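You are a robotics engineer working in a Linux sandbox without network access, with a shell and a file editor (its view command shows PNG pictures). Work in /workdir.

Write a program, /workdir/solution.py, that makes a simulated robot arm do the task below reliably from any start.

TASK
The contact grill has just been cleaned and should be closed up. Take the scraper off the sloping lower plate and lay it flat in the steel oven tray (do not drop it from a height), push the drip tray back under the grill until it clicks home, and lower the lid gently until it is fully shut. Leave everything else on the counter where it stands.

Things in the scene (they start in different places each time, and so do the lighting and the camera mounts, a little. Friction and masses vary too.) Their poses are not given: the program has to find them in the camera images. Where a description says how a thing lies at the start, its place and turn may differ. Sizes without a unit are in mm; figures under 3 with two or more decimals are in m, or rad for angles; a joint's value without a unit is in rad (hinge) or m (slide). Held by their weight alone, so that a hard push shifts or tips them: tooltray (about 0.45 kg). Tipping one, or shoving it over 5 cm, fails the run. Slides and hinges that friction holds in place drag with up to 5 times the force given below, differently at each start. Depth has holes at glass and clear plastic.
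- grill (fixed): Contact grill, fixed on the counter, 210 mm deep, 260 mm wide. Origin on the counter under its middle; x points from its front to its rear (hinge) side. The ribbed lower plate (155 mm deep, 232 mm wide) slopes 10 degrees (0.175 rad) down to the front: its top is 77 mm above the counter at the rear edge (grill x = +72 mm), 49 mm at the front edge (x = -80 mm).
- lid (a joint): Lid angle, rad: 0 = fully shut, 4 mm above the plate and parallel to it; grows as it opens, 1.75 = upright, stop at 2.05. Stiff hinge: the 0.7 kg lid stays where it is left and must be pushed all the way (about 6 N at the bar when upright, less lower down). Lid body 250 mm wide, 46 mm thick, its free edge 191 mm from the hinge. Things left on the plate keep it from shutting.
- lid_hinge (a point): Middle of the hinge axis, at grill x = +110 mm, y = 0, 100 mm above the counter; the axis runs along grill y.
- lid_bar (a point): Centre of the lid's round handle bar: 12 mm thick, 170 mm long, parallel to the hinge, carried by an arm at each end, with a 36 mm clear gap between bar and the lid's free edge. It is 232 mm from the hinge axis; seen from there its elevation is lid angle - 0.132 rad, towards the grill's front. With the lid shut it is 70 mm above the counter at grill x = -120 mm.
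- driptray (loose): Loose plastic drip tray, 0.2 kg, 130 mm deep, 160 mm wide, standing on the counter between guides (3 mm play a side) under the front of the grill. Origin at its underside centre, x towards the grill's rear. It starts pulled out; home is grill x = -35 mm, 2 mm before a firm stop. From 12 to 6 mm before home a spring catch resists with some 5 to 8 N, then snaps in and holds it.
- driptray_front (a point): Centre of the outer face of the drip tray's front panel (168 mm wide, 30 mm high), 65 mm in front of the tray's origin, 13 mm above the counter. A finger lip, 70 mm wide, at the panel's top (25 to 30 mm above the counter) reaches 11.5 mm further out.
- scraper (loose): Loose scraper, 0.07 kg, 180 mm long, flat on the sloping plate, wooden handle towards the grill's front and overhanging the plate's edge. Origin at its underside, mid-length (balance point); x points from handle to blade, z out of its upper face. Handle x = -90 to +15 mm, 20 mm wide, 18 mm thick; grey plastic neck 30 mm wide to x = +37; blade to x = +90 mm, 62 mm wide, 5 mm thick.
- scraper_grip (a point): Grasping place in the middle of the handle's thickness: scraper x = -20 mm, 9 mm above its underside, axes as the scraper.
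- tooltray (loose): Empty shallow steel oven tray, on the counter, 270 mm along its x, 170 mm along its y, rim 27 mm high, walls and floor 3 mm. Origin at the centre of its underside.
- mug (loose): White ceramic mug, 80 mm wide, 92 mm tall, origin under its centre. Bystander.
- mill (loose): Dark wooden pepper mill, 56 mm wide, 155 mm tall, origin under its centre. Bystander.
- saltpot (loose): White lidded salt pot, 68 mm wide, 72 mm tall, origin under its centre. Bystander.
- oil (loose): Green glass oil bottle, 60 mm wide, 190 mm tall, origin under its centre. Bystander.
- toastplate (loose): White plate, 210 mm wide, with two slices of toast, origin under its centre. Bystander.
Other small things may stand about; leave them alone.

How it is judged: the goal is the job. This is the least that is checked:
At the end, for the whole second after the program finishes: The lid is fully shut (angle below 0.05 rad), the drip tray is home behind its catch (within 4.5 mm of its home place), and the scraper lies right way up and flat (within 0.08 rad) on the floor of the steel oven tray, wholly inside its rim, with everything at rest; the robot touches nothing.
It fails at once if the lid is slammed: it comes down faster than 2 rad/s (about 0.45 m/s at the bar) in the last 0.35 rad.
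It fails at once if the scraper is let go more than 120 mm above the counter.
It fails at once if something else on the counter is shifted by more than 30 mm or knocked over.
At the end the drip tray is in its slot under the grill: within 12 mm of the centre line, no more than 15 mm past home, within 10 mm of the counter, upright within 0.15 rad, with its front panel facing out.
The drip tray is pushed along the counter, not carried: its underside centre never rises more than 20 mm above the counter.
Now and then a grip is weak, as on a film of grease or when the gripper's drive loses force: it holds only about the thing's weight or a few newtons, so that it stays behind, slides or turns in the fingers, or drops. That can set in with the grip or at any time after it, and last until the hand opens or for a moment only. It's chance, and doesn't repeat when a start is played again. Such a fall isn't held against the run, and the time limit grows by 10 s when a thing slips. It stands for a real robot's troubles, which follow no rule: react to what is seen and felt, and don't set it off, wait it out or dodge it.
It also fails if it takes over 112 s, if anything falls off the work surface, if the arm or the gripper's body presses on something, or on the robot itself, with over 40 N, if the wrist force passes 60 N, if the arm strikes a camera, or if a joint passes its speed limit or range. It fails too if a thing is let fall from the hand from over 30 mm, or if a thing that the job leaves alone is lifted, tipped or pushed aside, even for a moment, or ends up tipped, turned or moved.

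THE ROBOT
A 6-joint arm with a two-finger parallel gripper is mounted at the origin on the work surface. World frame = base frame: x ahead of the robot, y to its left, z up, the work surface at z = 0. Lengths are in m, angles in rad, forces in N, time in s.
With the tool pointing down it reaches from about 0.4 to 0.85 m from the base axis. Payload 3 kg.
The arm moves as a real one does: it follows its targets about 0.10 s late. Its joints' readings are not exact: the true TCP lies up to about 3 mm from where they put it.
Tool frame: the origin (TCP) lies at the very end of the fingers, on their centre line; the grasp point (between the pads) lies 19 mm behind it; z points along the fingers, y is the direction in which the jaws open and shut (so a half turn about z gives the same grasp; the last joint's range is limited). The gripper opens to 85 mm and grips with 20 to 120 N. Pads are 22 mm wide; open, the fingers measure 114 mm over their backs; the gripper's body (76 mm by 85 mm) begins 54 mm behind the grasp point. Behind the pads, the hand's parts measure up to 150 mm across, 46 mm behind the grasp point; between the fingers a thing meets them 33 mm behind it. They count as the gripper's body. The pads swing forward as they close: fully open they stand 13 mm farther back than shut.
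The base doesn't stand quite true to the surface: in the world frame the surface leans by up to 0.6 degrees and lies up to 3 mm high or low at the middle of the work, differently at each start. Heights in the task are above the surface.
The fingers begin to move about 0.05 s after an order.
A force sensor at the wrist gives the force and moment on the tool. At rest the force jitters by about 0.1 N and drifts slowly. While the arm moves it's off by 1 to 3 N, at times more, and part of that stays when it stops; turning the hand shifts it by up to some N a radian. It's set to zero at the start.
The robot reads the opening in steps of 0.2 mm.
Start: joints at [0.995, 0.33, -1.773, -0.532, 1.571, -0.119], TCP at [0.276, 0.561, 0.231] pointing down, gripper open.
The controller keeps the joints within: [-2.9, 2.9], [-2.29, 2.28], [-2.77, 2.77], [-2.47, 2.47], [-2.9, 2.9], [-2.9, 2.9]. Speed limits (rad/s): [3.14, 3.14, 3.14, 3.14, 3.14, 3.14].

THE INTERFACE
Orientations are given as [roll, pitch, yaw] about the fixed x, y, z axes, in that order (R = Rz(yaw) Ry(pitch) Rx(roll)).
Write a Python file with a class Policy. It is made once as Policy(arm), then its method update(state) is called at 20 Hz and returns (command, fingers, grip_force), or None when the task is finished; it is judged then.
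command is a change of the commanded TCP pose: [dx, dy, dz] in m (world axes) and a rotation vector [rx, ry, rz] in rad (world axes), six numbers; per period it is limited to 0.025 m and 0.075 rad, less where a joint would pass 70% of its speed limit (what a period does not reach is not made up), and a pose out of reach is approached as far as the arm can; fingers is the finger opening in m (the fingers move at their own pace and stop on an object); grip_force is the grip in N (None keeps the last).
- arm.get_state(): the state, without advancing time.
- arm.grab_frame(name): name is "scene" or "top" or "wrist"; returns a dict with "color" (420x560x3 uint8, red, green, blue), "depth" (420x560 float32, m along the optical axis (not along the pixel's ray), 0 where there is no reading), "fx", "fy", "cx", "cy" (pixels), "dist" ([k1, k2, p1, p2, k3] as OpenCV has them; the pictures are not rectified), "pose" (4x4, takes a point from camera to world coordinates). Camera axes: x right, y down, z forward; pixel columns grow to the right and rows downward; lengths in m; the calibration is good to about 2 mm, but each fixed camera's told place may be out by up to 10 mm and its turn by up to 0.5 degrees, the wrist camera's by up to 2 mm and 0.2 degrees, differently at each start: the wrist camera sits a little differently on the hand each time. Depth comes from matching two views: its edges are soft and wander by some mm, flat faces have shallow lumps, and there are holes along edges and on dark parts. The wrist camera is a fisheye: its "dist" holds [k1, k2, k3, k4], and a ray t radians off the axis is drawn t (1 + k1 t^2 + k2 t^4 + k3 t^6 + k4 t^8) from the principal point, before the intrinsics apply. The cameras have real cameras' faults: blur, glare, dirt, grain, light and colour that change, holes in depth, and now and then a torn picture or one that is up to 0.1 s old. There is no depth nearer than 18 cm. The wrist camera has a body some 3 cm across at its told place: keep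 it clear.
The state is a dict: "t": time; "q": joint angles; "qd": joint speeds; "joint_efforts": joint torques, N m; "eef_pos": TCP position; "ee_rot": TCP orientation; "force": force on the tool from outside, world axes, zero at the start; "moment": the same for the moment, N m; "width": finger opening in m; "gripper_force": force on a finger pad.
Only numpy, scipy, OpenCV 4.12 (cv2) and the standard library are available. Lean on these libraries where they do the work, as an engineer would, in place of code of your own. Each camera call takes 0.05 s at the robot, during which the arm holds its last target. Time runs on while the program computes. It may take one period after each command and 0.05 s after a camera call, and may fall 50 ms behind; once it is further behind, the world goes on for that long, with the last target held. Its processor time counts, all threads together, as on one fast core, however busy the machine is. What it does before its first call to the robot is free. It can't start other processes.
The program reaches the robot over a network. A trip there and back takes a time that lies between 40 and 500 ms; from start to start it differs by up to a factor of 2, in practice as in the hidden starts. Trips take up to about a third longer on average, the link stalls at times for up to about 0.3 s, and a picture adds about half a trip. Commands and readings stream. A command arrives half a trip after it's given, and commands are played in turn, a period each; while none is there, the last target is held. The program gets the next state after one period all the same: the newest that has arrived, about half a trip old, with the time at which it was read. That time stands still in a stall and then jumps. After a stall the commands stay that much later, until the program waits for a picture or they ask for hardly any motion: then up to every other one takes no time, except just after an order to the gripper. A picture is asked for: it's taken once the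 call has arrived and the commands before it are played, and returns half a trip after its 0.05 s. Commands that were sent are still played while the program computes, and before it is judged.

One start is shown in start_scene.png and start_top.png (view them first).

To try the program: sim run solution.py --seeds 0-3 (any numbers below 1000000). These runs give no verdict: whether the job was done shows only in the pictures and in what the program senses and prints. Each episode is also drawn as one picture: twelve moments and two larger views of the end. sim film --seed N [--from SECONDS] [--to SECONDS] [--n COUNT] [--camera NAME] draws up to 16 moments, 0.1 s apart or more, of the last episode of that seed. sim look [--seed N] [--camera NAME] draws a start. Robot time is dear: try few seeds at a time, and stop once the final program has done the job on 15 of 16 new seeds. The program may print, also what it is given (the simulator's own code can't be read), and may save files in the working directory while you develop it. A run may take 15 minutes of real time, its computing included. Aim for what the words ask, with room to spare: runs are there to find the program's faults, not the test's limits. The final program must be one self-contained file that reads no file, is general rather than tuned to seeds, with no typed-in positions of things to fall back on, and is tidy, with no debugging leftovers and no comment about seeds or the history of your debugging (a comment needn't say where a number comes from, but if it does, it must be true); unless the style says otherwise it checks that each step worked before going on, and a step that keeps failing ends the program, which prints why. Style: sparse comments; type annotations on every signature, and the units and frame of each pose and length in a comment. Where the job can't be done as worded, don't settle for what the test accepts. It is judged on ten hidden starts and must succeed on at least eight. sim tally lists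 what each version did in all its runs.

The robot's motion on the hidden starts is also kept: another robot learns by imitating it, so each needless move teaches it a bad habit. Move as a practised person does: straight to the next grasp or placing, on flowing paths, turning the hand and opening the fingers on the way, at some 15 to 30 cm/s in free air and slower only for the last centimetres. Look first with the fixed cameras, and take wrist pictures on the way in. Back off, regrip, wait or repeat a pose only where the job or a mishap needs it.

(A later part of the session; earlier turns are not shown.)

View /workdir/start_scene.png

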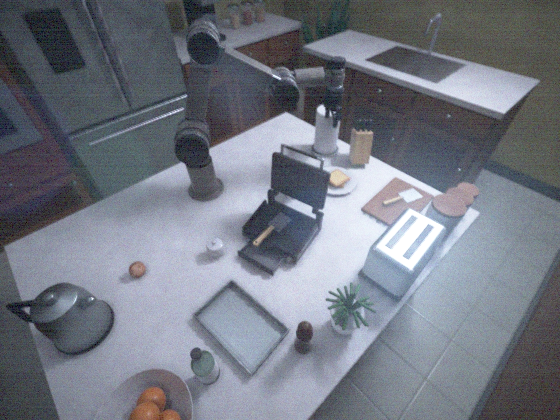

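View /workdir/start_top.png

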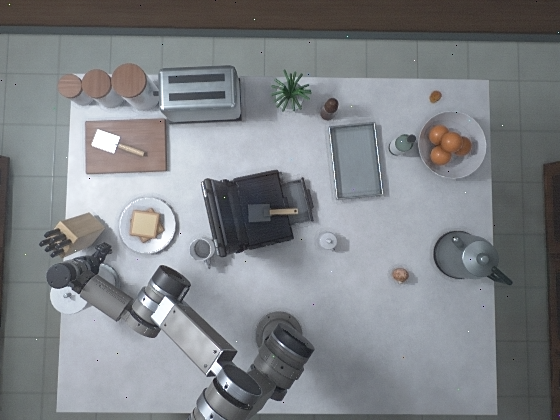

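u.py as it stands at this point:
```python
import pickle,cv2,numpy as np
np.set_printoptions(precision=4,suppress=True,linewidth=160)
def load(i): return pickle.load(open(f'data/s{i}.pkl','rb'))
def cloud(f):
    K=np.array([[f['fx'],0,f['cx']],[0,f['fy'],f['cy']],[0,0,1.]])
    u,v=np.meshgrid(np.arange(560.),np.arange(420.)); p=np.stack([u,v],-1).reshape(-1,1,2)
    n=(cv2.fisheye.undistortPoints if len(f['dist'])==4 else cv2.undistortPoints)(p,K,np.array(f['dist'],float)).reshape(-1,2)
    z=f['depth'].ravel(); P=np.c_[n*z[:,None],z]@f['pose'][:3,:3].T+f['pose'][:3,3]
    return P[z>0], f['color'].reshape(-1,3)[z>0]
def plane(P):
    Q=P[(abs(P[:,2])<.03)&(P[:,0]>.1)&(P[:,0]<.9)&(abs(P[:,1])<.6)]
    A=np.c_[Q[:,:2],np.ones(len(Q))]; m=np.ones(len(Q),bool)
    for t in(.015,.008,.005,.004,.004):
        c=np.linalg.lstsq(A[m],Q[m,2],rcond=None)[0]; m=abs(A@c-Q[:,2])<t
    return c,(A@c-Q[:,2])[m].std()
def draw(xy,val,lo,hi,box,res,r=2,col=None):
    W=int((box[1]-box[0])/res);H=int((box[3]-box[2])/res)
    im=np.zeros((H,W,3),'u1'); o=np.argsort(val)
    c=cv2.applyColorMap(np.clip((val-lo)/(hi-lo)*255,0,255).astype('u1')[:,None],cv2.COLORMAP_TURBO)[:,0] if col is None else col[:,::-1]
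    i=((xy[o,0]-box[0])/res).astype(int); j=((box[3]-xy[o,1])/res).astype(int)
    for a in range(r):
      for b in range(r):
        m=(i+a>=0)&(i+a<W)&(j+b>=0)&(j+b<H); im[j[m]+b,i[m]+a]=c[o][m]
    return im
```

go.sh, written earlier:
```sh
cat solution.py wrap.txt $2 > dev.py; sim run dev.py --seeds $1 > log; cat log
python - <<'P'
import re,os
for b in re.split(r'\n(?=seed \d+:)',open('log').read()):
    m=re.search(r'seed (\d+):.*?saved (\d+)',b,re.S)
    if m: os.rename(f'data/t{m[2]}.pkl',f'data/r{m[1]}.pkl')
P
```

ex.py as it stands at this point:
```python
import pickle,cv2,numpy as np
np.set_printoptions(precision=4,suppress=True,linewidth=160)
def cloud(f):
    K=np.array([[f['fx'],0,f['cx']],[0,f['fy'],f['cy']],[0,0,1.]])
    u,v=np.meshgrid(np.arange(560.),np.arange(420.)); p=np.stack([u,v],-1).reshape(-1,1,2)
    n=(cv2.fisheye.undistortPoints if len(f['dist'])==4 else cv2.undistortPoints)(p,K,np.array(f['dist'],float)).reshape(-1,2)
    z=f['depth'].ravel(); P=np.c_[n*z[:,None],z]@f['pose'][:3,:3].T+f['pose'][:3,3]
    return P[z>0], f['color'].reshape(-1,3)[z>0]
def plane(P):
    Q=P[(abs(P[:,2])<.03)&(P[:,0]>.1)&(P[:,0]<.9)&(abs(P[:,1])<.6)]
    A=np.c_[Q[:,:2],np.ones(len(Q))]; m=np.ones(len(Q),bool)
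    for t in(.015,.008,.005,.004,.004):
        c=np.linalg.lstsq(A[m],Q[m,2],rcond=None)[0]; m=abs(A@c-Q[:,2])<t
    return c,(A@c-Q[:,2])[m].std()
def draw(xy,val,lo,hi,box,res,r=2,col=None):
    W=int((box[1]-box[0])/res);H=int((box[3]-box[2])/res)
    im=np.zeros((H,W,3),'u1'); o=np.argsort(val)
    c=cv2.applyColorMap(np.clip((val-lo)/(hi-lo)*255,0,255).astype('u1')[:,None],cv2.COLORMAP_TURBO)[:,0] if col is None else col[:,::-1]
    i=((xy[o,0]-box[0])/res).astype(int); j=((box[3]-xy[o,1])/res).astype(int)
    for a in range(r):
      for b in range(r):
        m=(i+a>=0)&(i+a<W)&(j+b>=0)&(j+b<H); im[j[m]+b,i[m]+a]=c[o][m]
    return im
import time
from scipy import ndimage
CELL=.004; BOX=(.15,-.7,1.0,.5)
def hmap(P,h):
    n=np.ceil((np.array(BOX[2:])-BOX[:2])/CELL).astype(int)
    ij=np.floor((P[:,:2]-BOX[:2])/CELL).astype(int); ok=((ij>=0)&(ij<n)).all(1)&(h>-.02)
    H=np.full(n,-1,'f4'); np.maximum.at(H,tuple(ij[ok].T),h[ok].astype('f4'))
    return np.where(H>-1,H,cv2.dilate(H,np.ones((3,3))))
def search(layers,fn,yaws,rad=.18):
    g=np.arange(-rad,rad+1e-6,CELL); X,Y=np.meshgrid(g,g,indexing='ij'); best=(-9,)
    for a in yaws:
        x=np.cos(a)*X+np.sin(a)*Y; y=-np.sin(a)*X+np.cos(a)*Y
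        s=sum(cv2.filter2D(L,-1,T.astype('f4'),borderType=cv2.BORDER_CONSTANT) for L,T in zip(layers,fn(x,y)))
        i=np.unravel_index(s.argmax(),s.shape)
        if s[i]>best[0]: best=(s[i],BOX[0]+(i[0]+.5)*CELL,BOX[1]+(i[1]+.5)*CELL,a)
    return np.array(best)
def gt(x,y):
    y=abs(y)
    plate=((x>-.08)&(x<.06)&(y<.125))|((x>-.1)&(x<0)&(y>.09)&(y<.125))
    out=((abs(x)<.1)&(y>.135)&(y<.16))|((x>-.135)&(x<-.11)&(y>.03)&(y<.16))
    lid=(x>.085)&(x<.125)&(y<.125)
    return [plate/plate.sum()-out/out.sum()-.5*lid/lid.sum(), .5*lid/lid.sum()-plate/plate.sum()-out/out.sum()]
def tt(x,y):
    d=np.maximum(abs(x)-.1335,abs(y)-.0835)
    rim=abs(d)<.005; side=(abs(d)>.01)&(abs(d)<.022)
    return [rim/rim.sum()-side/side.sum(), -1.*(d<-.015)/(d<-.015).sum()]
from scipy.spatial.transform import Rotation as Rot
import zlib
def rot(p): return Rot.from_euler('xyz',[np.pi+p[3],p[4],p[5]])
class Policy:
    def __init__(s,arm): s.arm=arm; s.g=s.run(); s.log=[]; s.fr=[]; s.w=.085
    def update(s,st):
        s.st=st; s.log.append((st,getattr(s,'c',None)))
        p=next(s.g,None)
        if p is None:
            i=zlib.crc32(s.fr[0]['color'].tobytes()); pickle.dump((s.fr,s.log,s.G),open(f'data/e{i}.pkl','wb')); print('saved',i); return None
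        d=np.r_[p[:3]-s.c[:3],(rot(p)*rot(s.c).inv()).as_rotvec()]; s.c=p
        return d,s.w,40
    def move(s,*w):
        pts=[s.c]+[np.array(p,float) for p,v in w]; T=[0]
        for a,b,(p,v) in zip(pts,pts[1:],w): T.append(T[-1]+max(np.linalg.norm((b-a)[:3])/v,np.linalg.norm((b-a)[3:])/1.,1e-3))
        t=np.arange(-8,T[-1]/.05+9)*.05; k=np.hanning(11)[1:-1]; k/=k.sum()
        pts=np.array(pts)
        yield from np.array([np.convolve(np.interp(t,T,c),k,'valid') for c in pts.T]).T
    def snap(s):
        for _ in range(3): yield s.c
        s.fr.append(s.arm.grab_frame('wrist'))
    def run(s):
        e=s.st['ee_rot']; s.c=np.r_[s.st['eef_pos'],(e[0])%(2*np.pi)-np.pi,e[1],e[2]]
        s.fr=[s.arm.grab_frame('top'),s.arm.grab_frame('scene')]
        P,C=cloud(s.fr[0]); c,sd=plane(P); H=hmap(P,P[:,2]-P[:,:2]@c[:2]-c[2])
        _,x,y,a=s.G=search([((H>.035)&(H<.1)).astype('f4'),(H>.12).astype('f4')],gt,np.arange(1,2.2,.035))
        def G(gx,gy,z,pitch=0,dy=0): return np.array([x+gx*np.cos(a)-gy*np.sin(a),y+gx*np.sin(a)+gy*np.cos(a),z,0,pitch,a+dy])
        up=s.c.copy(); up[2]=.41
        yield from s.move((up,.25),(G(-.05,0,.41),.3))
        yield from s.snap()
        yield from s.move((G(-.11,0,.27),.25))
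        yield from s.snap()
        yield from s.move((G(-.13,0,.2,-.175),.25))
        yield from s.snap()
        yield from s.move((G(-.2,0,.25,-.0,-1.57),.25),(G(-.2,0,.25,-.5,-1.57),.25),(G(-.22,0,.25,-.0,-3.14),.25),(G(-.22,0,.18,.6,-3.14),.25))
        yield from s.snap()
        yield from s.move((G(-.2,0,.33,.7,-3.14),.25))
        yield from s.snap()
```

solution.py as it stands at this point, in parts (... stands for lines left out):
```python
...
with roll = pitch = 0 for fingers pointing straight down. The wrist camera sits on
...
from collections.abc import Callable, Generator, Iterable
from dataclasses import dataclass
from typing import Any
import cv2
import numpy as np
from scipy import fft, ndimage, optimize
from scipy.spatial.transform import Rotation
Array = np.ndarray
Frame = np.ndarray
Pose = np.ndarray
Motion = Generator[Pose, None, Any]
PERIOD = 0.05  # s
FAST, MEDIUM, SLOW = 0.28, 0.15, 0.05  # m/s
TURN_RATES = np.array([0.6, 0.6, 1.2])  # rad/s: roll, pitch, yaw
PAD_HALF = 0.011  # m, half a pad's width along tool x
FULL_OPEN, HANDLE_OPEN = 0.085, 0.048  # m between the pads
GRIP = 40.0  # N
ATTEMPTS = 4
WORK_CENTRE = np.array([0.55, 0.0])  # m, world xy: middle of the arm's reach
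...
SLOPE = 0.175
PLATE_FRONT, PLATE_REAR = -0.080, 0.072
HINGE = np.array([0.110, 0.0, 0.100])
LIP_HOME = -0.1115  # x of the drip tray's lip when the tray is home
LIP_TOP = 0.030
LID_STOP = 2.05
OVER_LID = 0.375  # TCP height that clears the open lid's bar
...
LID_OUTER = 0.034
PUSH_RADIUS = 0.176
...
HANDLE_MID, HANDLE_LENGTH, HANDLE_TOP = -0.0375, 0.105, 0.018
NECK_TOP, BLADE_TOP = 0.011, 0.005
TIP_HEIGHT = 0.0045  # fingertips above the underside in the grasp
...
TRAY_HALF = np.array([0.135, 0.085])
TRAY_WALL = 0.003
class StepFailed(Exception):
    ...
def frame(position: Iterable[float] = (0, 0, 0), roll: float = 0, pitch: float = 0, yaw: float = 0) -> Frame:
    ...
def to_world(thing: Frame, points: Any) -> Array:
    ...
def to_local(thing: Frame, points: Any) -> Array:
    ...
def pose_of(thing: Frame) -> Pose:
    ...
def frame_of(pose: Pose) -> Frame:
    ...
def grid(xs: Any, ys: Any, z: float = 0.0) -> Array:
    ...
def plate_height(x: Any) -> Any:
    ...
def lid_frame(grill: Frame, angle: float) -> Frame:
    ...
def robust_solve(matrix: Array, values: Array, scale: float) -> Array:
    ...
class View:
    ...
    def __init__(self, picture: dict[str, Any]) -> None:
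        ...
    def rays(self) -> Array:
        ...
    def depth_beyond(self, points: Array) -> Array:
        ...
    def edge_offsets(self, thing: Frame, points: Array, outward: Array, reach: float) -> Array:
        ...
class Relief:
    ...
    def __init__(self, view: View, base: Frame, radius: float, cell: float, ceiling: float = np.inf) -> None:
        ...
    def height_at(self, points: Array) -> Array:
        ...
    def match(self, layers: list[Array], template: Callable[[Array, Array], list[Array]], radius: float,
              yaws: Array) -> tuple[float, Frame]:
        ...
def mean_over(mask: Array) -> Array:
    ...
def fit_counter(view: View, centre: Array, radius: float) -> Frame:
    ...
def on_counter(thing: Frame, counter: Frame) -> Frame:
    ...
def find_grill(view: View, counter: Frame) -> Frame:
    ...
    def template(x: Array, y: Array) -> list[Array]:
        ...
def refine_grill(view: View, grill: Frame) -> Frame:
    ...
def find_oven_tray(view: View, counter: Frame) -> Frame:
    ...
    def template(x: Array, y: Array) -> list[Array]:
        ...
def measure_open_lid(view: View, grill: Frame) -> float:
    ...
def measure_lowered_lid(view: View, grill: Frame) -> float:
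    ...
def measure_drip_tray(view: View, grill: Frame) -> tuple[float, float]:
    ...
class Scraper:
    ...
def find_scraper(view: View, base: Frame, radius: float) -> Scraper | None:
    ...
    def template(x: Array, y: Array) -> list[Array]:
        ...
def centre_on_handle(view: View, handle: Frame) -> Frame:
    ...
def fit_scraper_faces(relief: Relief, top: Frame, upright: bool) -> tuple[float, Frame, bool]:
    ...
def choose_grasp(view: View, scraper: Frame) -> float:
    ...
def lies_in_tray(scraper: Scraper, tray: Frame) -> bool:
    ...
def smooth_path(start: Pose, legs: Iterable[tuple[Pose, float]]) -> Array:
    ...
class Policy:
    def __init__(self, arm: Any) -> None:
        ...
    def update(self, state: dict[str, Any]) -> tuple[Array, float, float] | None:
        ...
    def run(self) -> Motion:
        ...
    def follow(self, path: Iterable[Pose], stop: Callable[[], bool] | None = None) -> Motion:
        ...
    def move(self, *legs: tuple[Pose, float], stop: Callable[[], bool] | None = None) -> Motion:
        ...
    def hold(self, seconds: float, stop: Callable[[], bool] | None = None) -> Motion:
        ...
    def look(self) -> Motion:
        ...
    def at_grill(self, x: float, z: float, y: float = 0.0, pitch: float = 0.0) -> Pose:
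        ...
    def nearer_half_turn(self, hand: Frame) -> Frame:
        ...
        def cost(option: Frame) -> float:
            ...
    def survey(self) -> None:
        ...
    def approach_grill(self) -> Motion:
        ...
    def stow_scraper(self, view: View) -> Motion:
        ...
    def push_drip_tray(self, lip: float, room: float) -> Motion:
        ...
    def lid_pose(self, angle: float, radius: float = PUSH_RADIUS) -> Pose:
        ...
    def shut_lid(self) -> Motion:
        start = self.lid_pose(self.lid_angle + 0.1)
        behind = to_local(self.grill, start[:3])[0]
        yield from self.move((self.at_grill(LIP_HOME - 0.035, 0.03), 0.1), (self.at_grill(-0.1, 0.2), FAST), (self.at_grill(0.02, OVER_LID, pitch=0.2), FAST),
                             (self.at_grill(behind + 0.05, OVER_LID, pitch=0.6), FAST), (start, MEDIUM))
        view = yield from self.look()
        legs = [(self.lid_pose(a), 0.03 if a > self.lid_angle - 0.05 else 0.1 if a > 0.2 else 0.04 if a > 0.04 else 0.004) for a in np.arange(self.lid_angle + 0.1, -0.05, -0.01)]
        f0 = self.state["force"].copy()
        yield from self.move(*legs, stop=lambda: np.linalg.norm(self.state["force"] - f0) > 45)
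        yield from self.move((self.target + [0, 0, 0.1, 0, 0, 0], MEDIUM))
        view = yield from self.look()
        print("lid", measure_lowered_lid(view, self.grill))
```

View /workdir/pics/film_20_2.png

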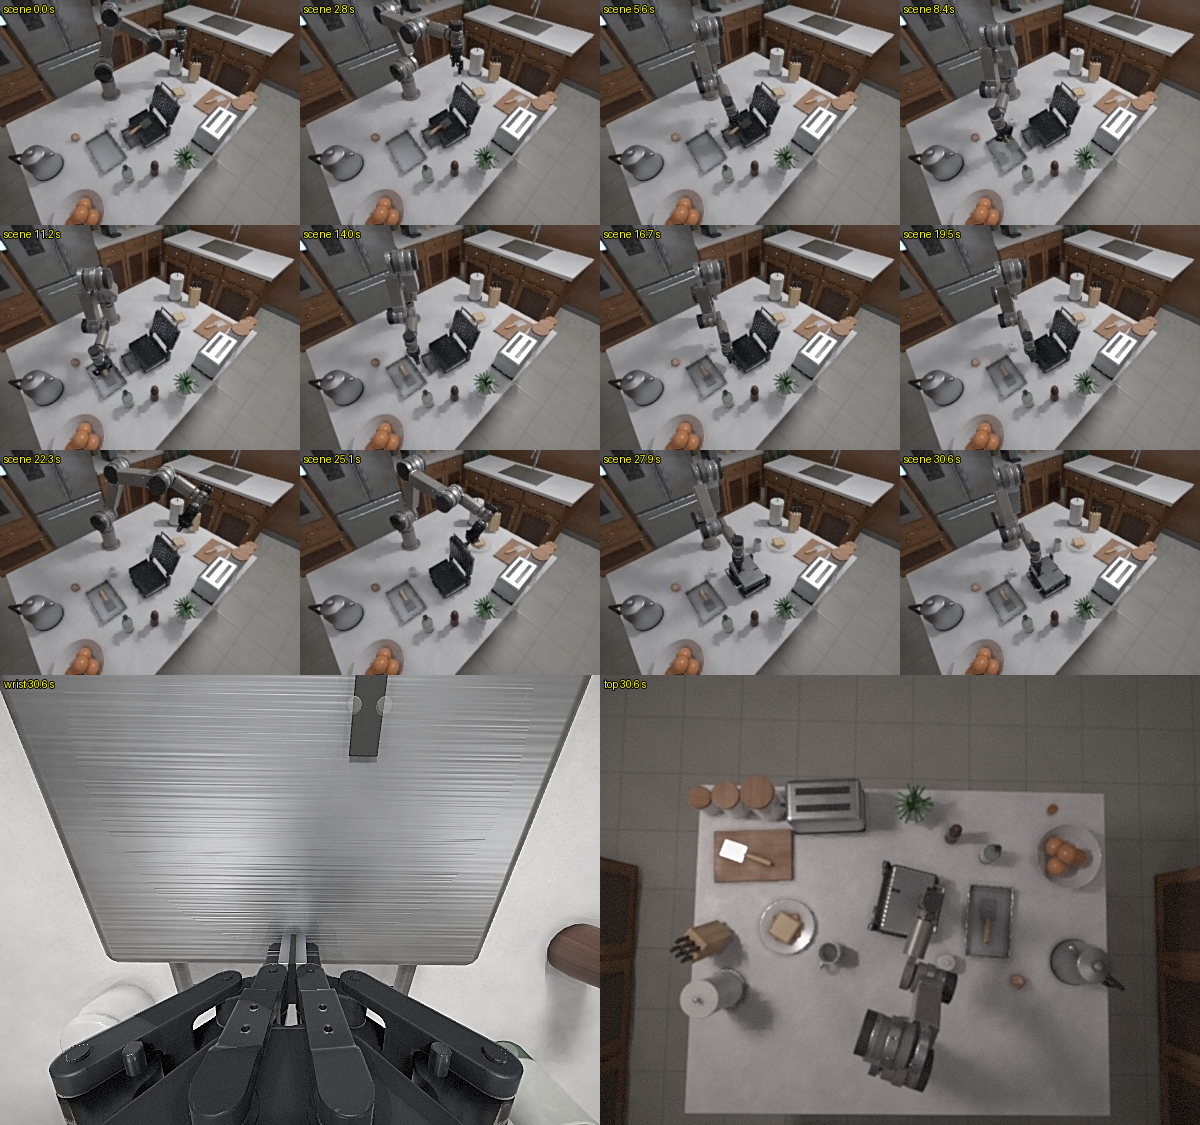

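```bash
cd /workdir; python - <<'E'
s=open('wrap.txt').read()
s=s.replace("        if r is None:\n","        if r is None or (np.linalg.norm(st['force'])>40 and st['t']>getattr(s,'ts',0)+.1):\n            s.ts=st['t']\n").replace("print('saved',i)","\n            if not hasattr(s,'said'): s.said=print('saved',i)")
open('wrap.txt','w').write(s)
s=open('solution.py').read()
s=s.replace('''stop=lambda: np.linalg.norm(self.state["force"] - f0) > 45)''','''stop=lambda: np.linalg.norm(self.state["force"] - f0) > 35)''')
open('solution.py','w').write(s)
E
cat > tr.py <<'E'
from u import *
import sys,solution as S
d=pickle.load(open(f'data/r{sys.argv[1]}.pkl','rb')); g=d['grill']; np.set_printoptions(precision=1,floatmode='fixed')
for k,(st,c,w,n) in enumerate(d['log']):
    if sys.argv[2] in n and k%int(sys.argv[3])==0:
        print(f"{st['t']:.2f}",S.to_local(g,st['eef_pos'])*1e3,S.to_local(g,c[:3])*1e3,st['force']@g[:3,:3],f"{st['width']*1e3:.1f} {st['gripper_force']:.0f}",n[-22:])
E
bash go.sh 0,2,10; python tr.py 2 push_drip 2; python tr.py 2 shut_lid 2 | tail -n 95
```

```text
seed 0: stopped at 32.52 s: the force at the wrist passed 60 N (32.52 s, 0.18 s of it while the program computed)
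  peaks (forces smoothed over 0.04 s; joint_speed as a share of its limit): {'wrist_N': 60.4, 'joint_speed': 0.7}
  printed:
    lip -0.16900000000000004 0.04271836833259371 lid 1.9529628169431055 grill [ 0.6272 -0.0186  0.0047  0.0037 -0.009   1.3317] tray [ 0.405  -0.2799  0.0025  0.0091  0.0036 -0.2209]
    scraper [-0.0304 -0.0353  0.0567  0.038  -0.1739 -0.225 ] True -0.004
    width 0.018816 41.79673254489899
    placed [0.0002 0.0001 0.0009] [ 0.      0.     -0.0042]
    saved 1991241968
    scraper [ 0.0026 -0.0009  0.003   0.0035 -0.005   0.0028] True True
    drip [-0.1165 -0.0002  0.0147]
seed 2: stopped at 30.66 s: the force at the wrist passed 60 N (30.66 s, 0.2 s of it while the program computed)
  peaks (forces smoothed over 0.04 s; joint_speed as a share of its limit): {'wrist_N': 60.39, 'joint_speed': 0.37}
  printed:
    lip -0.18000000000000005 0.04868593493708842 lid 1.9927724617002243 grill [ 0.5118 -0.0199 -0.0016 -0.0039 -0.0071  1.3853] tray [ 0.445  -0.325  -0.0039  0.0066 -0.0046 -0.0708]
    scraper [-0.0406  0.0115  0.0552 -0.0093 -0.1808  0.0783] True -0.004
    width 0.018816 41.05928957462311
    placed [0.0002 0.0001 0.0006] [ 0.      0.     -0.0036]
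    scraper [ 0.0013 -0.0007  0.003   0.0026 -0.0011  0.005 ] True True
    drip [-0.1157 -0.0003  0.0147]
    saved 2140088716
seed 10: stopped at 29.63 s: the force at the wrist passed 60 N (29.63 s, 0.2 s of it while the program computed)
  peaks (forces smoothed over 0.04 s; joint_speed as a share of its limit): {'wrist_N': 60.82, 'joint_speed': 0.42}
  printed:
    lip -0.17400000000000004 0.04574277129900123 lid 1.7006091497514837 grill [ 0.5382  0.0609  0.0009  0.0069 -0.0064  1.4267] tray [ 0.595  -0.245  -0.0017  0.0066  0.0067 -0.1208]
    scraper [-0.0377  0.0194  0.0556 -0.0473 -0.17    0.3009] True -0.004
    width 0.018816 42.08363056182861
    placed [ 0.0007 -0.      0.0013] [ 0.     -0.     -0.0036]
    scraper [ 0.0022  0.0016  0.0034  0.0019 -0.002   0.0028] True True
    drip [-0.1165  0.0002  0.0145]
    saved 1418729667
seed 0 drawn, picture: /workdir/pics/film_23_0.png
seed 2 drawn, picture: /workdir/pics/film_23_2.png
seed 10 drawn, picture: /workdir/pics/film_23_10.png
3 run
12.38 [-311.5   13.3  103.8] [-311.5   12.9  103.7] [-0.4  0.1 -0.1] 48.0 0 _drip_tray/move/follow
12.47 [-311.6   13.2  104.1] [-308.7   12.6  102.9] [-0.5  0.1 -0.1] 48.0 0 _drip_tray/move/follow
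12.58 [-311.7   13.0  104.2] [-302.5   11.9  101.0] [-0.5  0.0 -0.3] 47.4 0 _drip_tray/move/follow
12.68 [-311.7   13.0  104.3] [-294.0   10.8   98.3] [-0.5  0.2 -0.1] 33.5 0 _drip_tray/move/follow
12.78 [-311.7   13.0  104.3] [-285.0    9.8   95.5] [ 0.1 -0.1 -0.1] 18.4 0 _drip_tray/move/follow
12.88 [-309.2   11.7  104.5] [-276.0    8.7   92.7] [-0.2  0.1  0.3] 3.5 0 _drip_tray/move/follow
12.98 [-302.2    9.8  104.2] [-267.1    7.6   89.9] [-1.4 -0.4 -0.0] 0.0 0 _drip_tray/move/follow
13.07 [-295.1    8.5  103.4] [-258.1    6.6   87.1] [-0.8 -0.1  0.4] 0.0 0 _drip_tray/move/follow
13.17 [-287.2    7.3  101.1] [-249.1    5.5   84.3] [-0.3 -0.4  0.4] 0.0 0 _drip_tray/move/follow
13.28 [-276.7    5.9   97.8] [-240.1    4.4   81.6] [ 0.8 -0.1 -0.1] 0.0 0 _drip_tray/move/follow
13.37 [-269.2    4.9   95.4] [-231.1    3.4   78.8] [-0.3 -0.3 -0.3] 0.0 0 _drip_tray/move/follow
13.48 [-258.7    3.5   92.1] [-222.2    2.3   76.0] [-0.3 -0.1  0.1] 0.0 0 _drip_tray/move/follow
13.57 [-250.4    2.4   89.5] [-213.6    1.3   72.9] [-0.6  0.1 -0.6] 0.0 0 _drip_tray/move/follow
13.67 [-242.3    1.3   86.9] [-207.0    0.5   68.2] [-0.7 -0.2  0.1] 0.0 0 _drip_tray/move/follow
13.78 [-231.8   -0.1   83.6] [-203.7    0.1   60.8] [-0.7 -0.1  0.1] 0.0 0 _drip_tray/move/follow
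13.88 [-223.1   -1.3   80.6] [-203.0    0.0   51.3] [0.2 0.3 0.2] 0.0 0 _drip_tray/move/follow
13.97 [-216.2   -2.2   77.0] [-203.0    0.0   41.4] [0.4 0.0 0.6] 0.0 0 _drip_tray/move/follow
14.08 [-211.0   -3.0   70.2] [-203.0    0.0   31.4] [ 0.2 -0.6  0.3] 0.0 0 _drip_tray/move/follow
14.17 [-209.2   -3.2   62.8] [-203.0    0.0   22.5] [ 0.2 -1.2  0.8] 0.0 0 _drip_tray/move/follow
14.28 [-208.6   -3.1   51.1] [-203.0   -0.0   16.6] [ 0.1  0.0 -0.1] 0.0 0 _drip_tray/move/follow
14.38 [-208.3   -2.6   40.7] [-203.0    0.0   14.3] [-0.2 -0.5 -0.4] 0.0 0 _drip_tray/move/follow
14.47 [-207.9   -1.6   31.3] [-203.0    0.0   14.0] [-0.3 -0.0 -0.1] 0.0 0 _drip_tray/move/follow
14.58 [-206.9   -0.6   22.3] [-202.7   -0.0   14.0] [ 0.5  0.5 -0.2] 0.0 0 _drip_tray/move/follow
14.68 [-205.6   -0.0   17.6] [-200.8   -0.0   14.0] [ 0.2 -0.2 -0.2] 0.0 0 _drip_tray/move/follow
14.78 [-204.6    0.1   15.6] [-196.7    0.0   14.0] [ 0.1  0.1 -0.1] 0.0 0 _drip_tray/move/follow
14.88 [-203.7   -0.0   15.1] [-191.0   -0.0   14.0] [-0.2  0.1 -0.2] 0.0 0 _drip_tray/move/follow
14.97 [-202.6   -0.5   15.2] [-185.0   -0.0   14.0] [-0.5  0.3 -0.0] 0.0 0 _drip_tray/move/follow
15.07 [-199.8   -1.8   15.7] [-179.0   -0.0   14.0] [-0.1  0.2  0.1] 0.0 0 _drip_tray/move/follow
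15.18 [-194.1   -1.6   15.3] [-173.0   -0.0   14.0] [0.2 0.4 0.1] 0.0 0 _drip_tray/move/follow
15.28 [-188.3   -0.9   14.7] [-167.0    0.0   14.0] [-0.9  0.2  0.6] 0.0 1 _drip_tray/move/follow
15.38 [-181.4   -0.3   14.0] [-161.0    0.0   14.0] [-0.8 -0.0  1.3] 0.0 0 _drip_tray/move/follow
15.48 [-175.1    0.2   13.4] [-155.0    0.0   14.0] [-1.3  0.2  1.7] 0.0 0 _drip_tray/move/follow
15.57 [-169.9    0.4   13.1] [-149.0    0.0   14.0] [-0.8  0.2  1.5] 0.0 0 _drip_tray/move/follow
15.68 [-163.6    0.7   12.7] [-143.2   -0.0   14.0] [-0.7 -0.4  0.9] 0.0 1 _drip_tray/move/follow
15.78 [-157.3    0.9   12.5] [-138.7   -0.0   14.0] [-0.6  0.1  0.3] 0.0 0 _drip_tray/move/follow
15.88 [-151.4    0.6   13.2] [-136.1   -0.0   14.0] [-0.3 -0.1 -0.2] 0.0 0 _drip_tray/move/follow
15.97 [-146.0    0.3   13.7] [-135.0   -0.0   14.0] [-0.7 -0.5 -0.4] 0.0 0 _drip_tray/move/follow
16.07 [-140.8    0.1   14.1] [-134.2    0.0   14.0] [-0.4  0.1 -0.4] 0.0 0 _drip_tray/move/follow
16.18 [-137.2    0.0   14.3] [-133.4   -0.0   14.0] [-0.5  0.0 -0.6] 0.0 0 _drip_tray/move/follow
16.28 [-135.2   -0.0   14.4] [-132.6    0.0   14.0] [-0.7 -0.5 -0.7] 0.0 0 _drip_tray/move/follow
16.38 [-134.4   -0.1   14.5] [-131.8    0.0   14.0] [-0.8 -0.4 -0.8] 0.0 0 _drip_tray/move/follow
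16.48 [-133.5   -0.1   14.5] [-131.0    0.0   14.0] [-0.8 -0.3 -0.6] 0.0 0 _drip_tray/move/follow
16.58 [-132.8   -0.1   14.6] [-130.2   -0.0   14.0] [-0.7 -0.3 -0.6] 0.0 0 _drip_tray/move/follow
16.68 [-132.0   -0.1   14.5] [-129.4    0.0   14.0] [-0.8 -0.0 -0.9] 0.0 0 _drip_tray/move/follow
16.78 [-131.1   -0.1   14.6] [-128.6   -0.0   14.0] [-1.1 -0.0 -0.8] 0.0 0 _drip_tray/move/follow
16.79 [-131.1   -0.1   14.6] [-127.8    0.0   14.0] [-1.0 -0.2 -0.8] 0.0 0 _drip_tray/move/follow
16.98 [-129.6   -0.1   14.6] [-127.0   -0.0   14.0] [-0.8 -0.1 -0.9] 0.0 0 _drip_tray/move/follow
17.08 [-129.2   -0.1   14.6] [-126.2    0.0   14.0] [-0.7 -0.1 -0.8] 0.0 0 _drip_tray/move/follow
17.18 [-128.8   -0.1   14.6] [-125.4   -0.0   14.0] [-2.6  0.0 -1.2] 0.0 1 _drip_tray/move/follow
17.27 [-128.5   -0.1   14.6] [-124.6    0.0   14.0] [-5.9 -0.1 -1.4] 0.0 3 _drip_tray/move/follow
17.38 [-127.7   -0.1   14.6] [-123.8   -0.0   14.0] [-5.3  0.1 -1.3] 0.0 3 _drip_tray/move/follow
17.48 [-126.8   -0.1   14.6] [-123.0   -0.0   14.0] [-5.1 -0.2 -1.6] 0.0 2 _drip_tray/move/follow
17.57 [-126.0   -0.1   14.6] [-122.2    0.0   14.0] [-4.4 -0.3 -1.4] 0.0 2 _drip_tray/move/follow
17.68 [-125.0   -0.1   14.6] [-121.4    0.0   14.0] [-4.2 -0.1 -1.4] 0.0 2 _drip_tray/move/follow
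17.78 [-124.0   -0.1   14.6] [-120.6   -0.0   14.0] [-3.5  0.1 -1.1] 0.0 2 _drip_tray/move/follow
17.88 [-123.1   -0.1   14.6] [-119.8    0.0   14.0] [-2.9 -0.0 -1.0] 0.0 1 _drip_tray/move/follow
17.98 [-122.3   -0.1   14.6] [-119.0   -0.0   14.0] [-2.2  0.0 -0.7] 0.0 1 _drip_tray/move/follow
18.08 [-121.4   -0.1   14.6] [-118.2    0.0   14.0] [-1.8 -0.2 -0.5] 0.0 1 _drip_tray/move/follow
18.18 [-120.7   -0.1   14.5] [-117.4   -0.0   14.0] [-1.5 -0.4 -0.4] 0.0 1 _drip_tray/move/follow
18.28 [-119.5   -0.1   14.5] [-116.6   -0.0   14.0] [-0.3 -0.2 -0.2] 0.0 0 _drip_tray/move/follow
18.38 [-118.7   -0.2   14.6] [-115.8    0.0   14.0] [-0.2 -0.3  0.2] 0.0 0 _drip_tray/move/follow
18.48 [-118.0   -0.2   14.6] [-115.1    0.0   14.0] [0.2 0.0 0.1] 0.0 0 _drip_tray/move/follow
18.58 [-117.2   -0.2   14.6] [-114.7    0.0   14.0] [-0.5  0.1  0.0] 0.0 0 _drip_tray/move/follow
18.68 [-116.5   -0.2   14.6] [-114.5    0.0   14.0] [-0.8 -0.3  0.1] 0.0 0 _drip_tray/move/follow
18.78 [-115.8   -0.3   14.6] [-114.5    0.0   14.0] [-4.5 -1.8 -1.4] 0.0 2 _drip_tray/move/follow
20.58 [-83.6   2.5 223.1] [ -2.8  -0.0 341.2] [-0.2 -0.1 -1.3] 0.0 0 shut_lid/move/follow
20.68 [-68.4   2.3 246.3] [ 15.1  -0.0 360.4] [ 1.0 -0.4 -0.5] 0.0 0 shut_lid/move/follow
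20.78 [-52.8   2.1 269.3] [ 37.2  -0.0 371.5] [ 0.5 -0.1 -0.3] 0.0 0 shut_lid/move/follow
20.88 [-37.0   1.9 292.3] [ 63.5  -0.0 374.8] [-0.7  0.1  0.4] 0.0 0 shut_lid/move/follow
20.98 [-21.3   1.6 315.2] [ 91.4  -0.0 375.0] [-0.1 -0.7  0.1] 0.0 0 shut_lid/move/follow
21.08 [ -5.2   1.4 337.7] [119.4  -0.0 375.0] [-0.0 -0.6  0.7] 0.0 0 shut_lid/move/follow
21.18 [ 12.8   1.6 358.5] [147.4  -0.0 375.0] [-0.9  1.3  1.1] 0.0 0 shut_lid/move/follow
21.27 [ 32.8   1.6 371.3] [175.4  -0.0 375.0] [0.8 0.7 0.8] 0.0 0 shut_lid/move/follow
21.38 [ 58.3   1.6 375.9] [203.4  -0.0 375.0] [0.1 0.3 0.5] 0.0 0 shut_lid/move/follow
21.48 [ 87.9   1.5 376.6] [229.5  -0.0 374.2] [-0.3  0.1 -0.1] 0.0 0 shut_lid/move/follow
21.57 [113.4   1.3 376.7] [247.0   0.0 369.8] [-1.1  0.9 -0.3] 0.0 0 shut_lid/move/follow
21.68 [143.6   1.0 377.0] [251.9  -0.0 360.1] [-0.5  1.3  1.1] 0.0 0 shut_lid/move/follow
21.78 [171.4   0.7 377.2] [248.2  -0.0 346.9] [-1.0 -0.1 -0.3] 0.0 0 shut_lid/move/follow
21.88 [199.2   0.4 377.5] [242.8  -0.0 332.9] [-1.5 -1.0  1.2] 0.0 0 shut_lid/move/follow
21.98 [224.7   0.4 376.5] [237.4  -0.0 318.9] [ 0.7 -0.4  0.3] 0.0 0 shut_lid/move/follow
22.08 [241.5   0.5 371.6] [232.0  -0.0 304.9] [ 1.1 -0.8  1.0] 0.0 0 shut_lid/move/follow
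22.18 [246.9   0.5 361.8] [226.6   0.0 290.9] [ 0.4  1.1 -0.8] 0.0 0 shut_lid/move/follow
22.28 [245.0   0.1 351.2] [221.2  -0.0 276.9] [-0.3  0.3  0.7] 0.0 0 shut_lid/move/follow
22.38 [240.7   0.3 337.8] [215.9   0.0 263.4] [-0.4 -1.0  0.5] 0.0 0 shut_lid/move/follow
22.48 [235.4   0.4 322.7] [211.8   0.0 252.7] [ 0.1 -0.2 -0.3] 0.0 0 shut_lid/move/follow
22.58 [230.4   0.6 308.7] [209.6   0.0 247.1] [-0.9 -0.8 -0.1] 0.0 0 shut_lid/move/follow
22.68 [226.0   0.6 295.7] [209.1   0.0 245.7] [-0.2 -0.2  0.0] 0.0 0 shut_lid/move/follow
22.77 [221.3   0.5 280.6] [209.1   0.0 245.7] [-0.2  0.4  0.4] 0.0 0 t_lid/look/hold/follow
22.88 [216.8   0.6 266.1] [209.1   0.0 245.7] [ 0.3  0.3 -0.2] 0.0 0 shut_lid/move/follow
23.45 [210.1   0.3 246.4] [208.7   0.0 245.9] [-0.2  0.0  0.4] 0.0 0 shut_lid/move/follow
23.55 [209.6   0.1 246.3] [207.4   0.0 246.7] [-0.2  0.1  0.3] 0.0 0 shut_lid/move/follow
23.63 [209.4  -0.0 246.3] [205.2   0.0 247.9] [-0.2  0.1  0.4] 0.0 0 shut_lid/move/follow
23.75 [209.1  -0.0 246.1] [202.6   0.0 249.4] [ 0.1 -0.1  0.6] 0.0 0 shut_lid/move/follow
23.85 [208.0   0.1 245.2] [199.9  -0.0 250.8] [-0.2 -0.1  0.6] 0.0 0 shut_lid/move/follow
23.95 [205.8   0.1 244.0] [197.3   0.0 252.3] [ 0.0  0.1 -0.3] 0.0 0 shut_lid/move/follow
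24.05 [203.4   0.0 246.2] [194.6  -0.0 253.6] [-0.1 -0.1 -0.0] 0.0 0 shut_lid/move/follow
24.15 [200.8  -0.2 249.1] [191.9   0.0 255.0] [ 0.3 -0.3 -0.0] 0.0 0 shut_lid/move/follow
24.24 [198.2  -0.5 251.4] [189.1   0.0 256.3] [ 0.2 -0.2  0.3] 0.0 0 shut_lid/move/follow
24.35 [195.1  -0.9 253.8] [185.2  -0.0 258.0] [-0.4  0.2  0.2] 0.0 0 shut_lid/move/follow
24.45 [193.0  -0.7 255.0] [178.9   0.0 260.5] [ 5.6 -5.4 -6.8] 0.0 4 shut_lid/move/follow
24.55 [190.4  -0.7 256.2] [170.4  -0.0 263.5] [ 5.8 -6.0 -6.2] 0.0 4 shut_lid/move/follow
24.64 [187.3  -0.7 257.6] [160.9   0.0 266.4] [ 5.8 -6.0 -6.1] 0.0 4 shut_lid/move/follow
24.75 [181.7  -0.6 259.9] [151.2  -0.0 268.7] [ 6.5 -5.0 -6.4] 0.0 4 shut_lid/move/follow
24.85 [174.1  -0.5 262.6] [141.3   0.0 270.5] [ 6.5 -4.9 -6.4] 0.0 3 shut_lid/move/follow
24.95 [165.5  -0.3 265.4] [131.4   0.0 271.7] [ 7.1 -4.0 -6.8] -0.0 3 shut_lid/move/follow
25.05 [156.3  -0.2 267.8] [121.5  -0.0 272.3] [ 6.4 -2.0 -6.8] -0.0 3 shut_lid/move/follow
25.14 [147.4  -0.0 269.6] [111.5  -0.0 272.4] [ 7.0 -1.6 -6.2] -0.0 3 shut_lid/move/follow
25.25 [136.7   0.1 271.2] [101.5   0.0 271.9] [ 6.1 -0.4 -5.9] -0.0 3 shut_lid/move/follow
25.35 [126.9   0.2 272.1] [ 91.6  -0.0 270.8] [ 5.6  1.9 -4.8] 0.0 3 shut_lid/move/follow
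25.45 [116.9   0.3 272.4] [ 81.7   0.0 269.2] [ 6.1  2.5 -4.4] 0.0 3 shut_lid/move/follow
25.54 [107.8   0.3 272.3] [ 72.0   0.0 267.0] [ 6.0  3.2 -2.6] 0.0 3 shut_lid/move/follow
25.65 [ 97.0   0.3 271.6] [ 62.4   0.0 264.3] [ 6.3  3.0 -1.6] 0.0 3 shut_lid/move/follow
25.75 [ 87.1   0.2 270.3] [ 53.0   0.0 261.0] [ 5.7  2.5 -1.0] 0.0 2 shut_lid/move/follow
25.85 [ 77.2   0.2 268.5] [ 43.7  -0.0 257.1] [ 5.5  3.0 -1.1] 0.0 2 shut_lid/move/follow
25.94 [ 68.3   0.1 266.3] [ 34.8  -0.0 252.8] [ 5.1  3.1 -0.8] 0.0 2 shut_lid/move/follow
26.05 [ 58.0   0.1 263.1] [ 26.0   0.0 247.9] [ 5.6  3.1 -0.4] 0.0 2 shut_lid/move/follow
26.15 [ 48.6   0.1 259.6] [ 17.6  -0.0 242.5] [ 5.0  2.9 -0.5] 0.0 2 shut_lid/move/follow
26.25 [ 39.4   0.0 255.6] [  9.5   0.0 236.7] [4.3 2.9 0.2] 0.0 2 shut_lid/move/follow
26.34 [ 31.2  -0.0 251.4] [  1.8   0.0 230.4] [4.6 2.3 0.3] 0.0 2 shut_lid/move/follow
26.45 [ 21.9  -0.0 245.9] [ -5.6   0.0 223.7] [4.0 2.1 0.5] 0.0 2 shut_lid/move/follow
26.54 [ 14.2  -0.1 240.9] [-12.6   0.0 216.5] [3.2 1.8 0.4] 0.0 2 shut_lid/move/follow
26.65 [  5.6  -0.2 235.4] [-19.1  -0.0 209.0] [4.0 0.5 0.6] 0.0 1 shut_lid/move/follow
26.75 [ -2.0  -0.4 231.1] [-25.2  -0.0 201.1] [3.3 0.3 0.8] 0.0 1 shut_lid/move/follow
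26.83 [ -8.0  -0.6 226.5] [-30.8  -0.0 192.8] [3.6 1.2 1.4] 0.0 1 shut_lid/move/follow
26.94 [-15.5  -0.6 218.8] [-36.0   0.0 184.3] [2.6 2.6 1.1] 0.0 1 shut_lid/move/follow
27.05 [-22.6  -0.7 210.5] [-40.6   0.0 175.4] [2.1 2.5 1.8] 0.0 1 shut_lid/move/follow
27.14 [-28.1  -0.8 203.1] [-44.7  -0.0 166.3] [1.5 2.7 1.8] 0.0 1 shut_lid/move/follow
27.25 [-34.1  -0.9 194.0] [-48.3  -0.0 157.0] [0.9 2.3 1.9] 0.0 1 shut_lid/move/follow
27.35 [-39.1  -0.9 185.3] [-51.3  -0.0 147.8] [0.5 2.9 2.3] 0.0 1 shut_lid/move/follow
27.44 [-43.3  -1.0 177.1] [-53.4   0.0 140.0] [-0.5  2.8  2.4] 0.0 1 shut_lid/move/follow
27.55 [-47.6  -1.1 167.1] [-54.8  -0.0 134.3] [-1.1  2.4  2.6] 0.0 1 shut_lid/move/follow
27.65 [-51.0  -1.2 157.8] [-55.6   0.0 130.1] [-1.5  2.5  2.5] 0.0 1 shut_lid/move/follow
27.75 [-53.6  -1.2 149.3] [-56.2   0.0 126.1] [-0.8  2.0  2.5] 0.0 1 shut_lid/move/follow
27.85 [-55.4  -1.2 141.8] [-56.8  -0.0 122.2] [-3.2  0.7  2.5] 0.0 1 shut_lid/move/follow
27.94 [-56.0  -1.0 135.9] [-57.3   0.0 118.2] [-2.1 -0.6  2.3] -0.0 1 shut_lid/move/follow
28.05 [-56.4  -0.7 130.2] [-57.6   0.0 114.4] [-3.1 -1.0  2.2] -0.0 1 shut_lid/move/follow
28.15 [-56.7  -0.5 125.5] [-57.9   0.0 111.6] [-2.8 -1.1  2.5] -0.0 1 shut_lid/move/follow
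28.25 [-57.1  -0.3 121.1] [-58.0  -0.0 110.1] [-3.0 -1.7  2.4] -0.0 1 shut_lid/move/follow
28.34 [-57.3  -0.2 117.3] [-58.0   0.0 109.5] [-2.9 -1.4  2.7] -0.0 1 shut_lid/move/follow
28.45 [-57.6  -0.2 113.5] [-58.0   0.0 109.1] [-2.3 -1.7  2.0] -0.0 1 shut_lid/move/follow
28.55 [-57.7  -0.1 111.3] [-58.0   0.0 108.7] [-2.5 -1.7  2.2] 0.0 1 shut_lid/move/follow
28.65 [-57.8  -0.1 110.5] [-58.1   0.0 108.3] [-2.6 -1.8  2.2] 0.0 1 shut_lid/move/follow
28.73 [-57.8  -0.1 110.0] [-58.1   0.0 107.9] [-2.7 -1.8  2.4] 0.0 1 shut_lid/move/follow
28.85 [-57.8  -0.1 109.6] [-58.1  -0.0 107.5] [-2.7 -1.6  2.6] 0.0 1 shut_lid/move/follow
28.95 [-57.8  -0.1 109.2] [-58.1   0.0 107.1] [-2.8 -1.5  2.5] 0.0 1 shut_lid/move/follow
29.03 [-57.9  -0.1 108.8] [-58.1   0.0 106.7] [-2.9 -1.4  2.2] 0.0 1 shut_lid/move/follow
29.15 [-57.9  -0.1 108.4] [-58.1   0.0 106.3] [-2.9 -1.5  2.5] 0.0 1 shut_lid/move/follow
29.25 [-57.9  -0.1 108.0] [-58.2   0.0 105.9] [-3.1 -1.4  2.4] 0.0 1 shut_lid/move/follow
29.34 [-57.9  -0.1 107.6] [-58.2   0.0 105.5] [-3.0 -1.4  2.3] 0.0 1 shut_lid/move/follow
29.45 [-57.9  -0.1 107.2] [-58.2   0.0 105.1] [-3.0 -1.3  2.5] 0.0 1 shut_lid/move/follow
29.55 [-58.0  -0.1 106.8] [-58.2  -0.0 104.7] [-3.1 -1.3  2.4] 0.0 1 shut_lid/move/follow
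29.65 [-58.0  -0.1 106.4] [-58.2  -0.0 104.3] [-3.3 -1.2  2.6] 0.0 1 shut_lid/move/follow
29.74 [-58.0  -0.1 106.0] [-58.2   0.0 103.9] [-3.1 -1.0  2.4] 0.0 1 shut_lid/move/follow
29.85 [-58.0  -0.1 105.6] [-58.2  -0.0 103.5] [-3.2 -1.0  2.3] 0.0 1 shut_lid/move/follow
29.95 [-58.0  -0.1 105.2] [-58.2   0.0 103.1] [-3.5 -0.9  2.4] 0.0 1 shut_lid/move/follow
30.03 [-58.0  -0.1 104.9] [-58.2   0.0 102.7] [-3.5 -0.9  2.3] -0.0 1 shut_lid/move/follow
30.15 [-58.0  -0.3 104.6] [-58.2   0.0 102.3] [-3.0  4.6 10.8] -0.0 5 shut_lid/move/follow
30.24 [-58.0  -0.4 104.5] [-58.2   0.0 101.9] [-2.7  9.5 17.5] -0.0 9 shut_lid/move/follow
30.34 [-58.1  -0.5 104.4] [-58.2  -0.0 101.5] [-2.4 15.6 25.5] -0.0 13 shut_lid/move/follow
30.45 [-58.1  -0.7 104.3] [-58.2  -0.0 101.4] [-2.0 22.5 34.4] -0.0 17 shut_lid/move/follow
```

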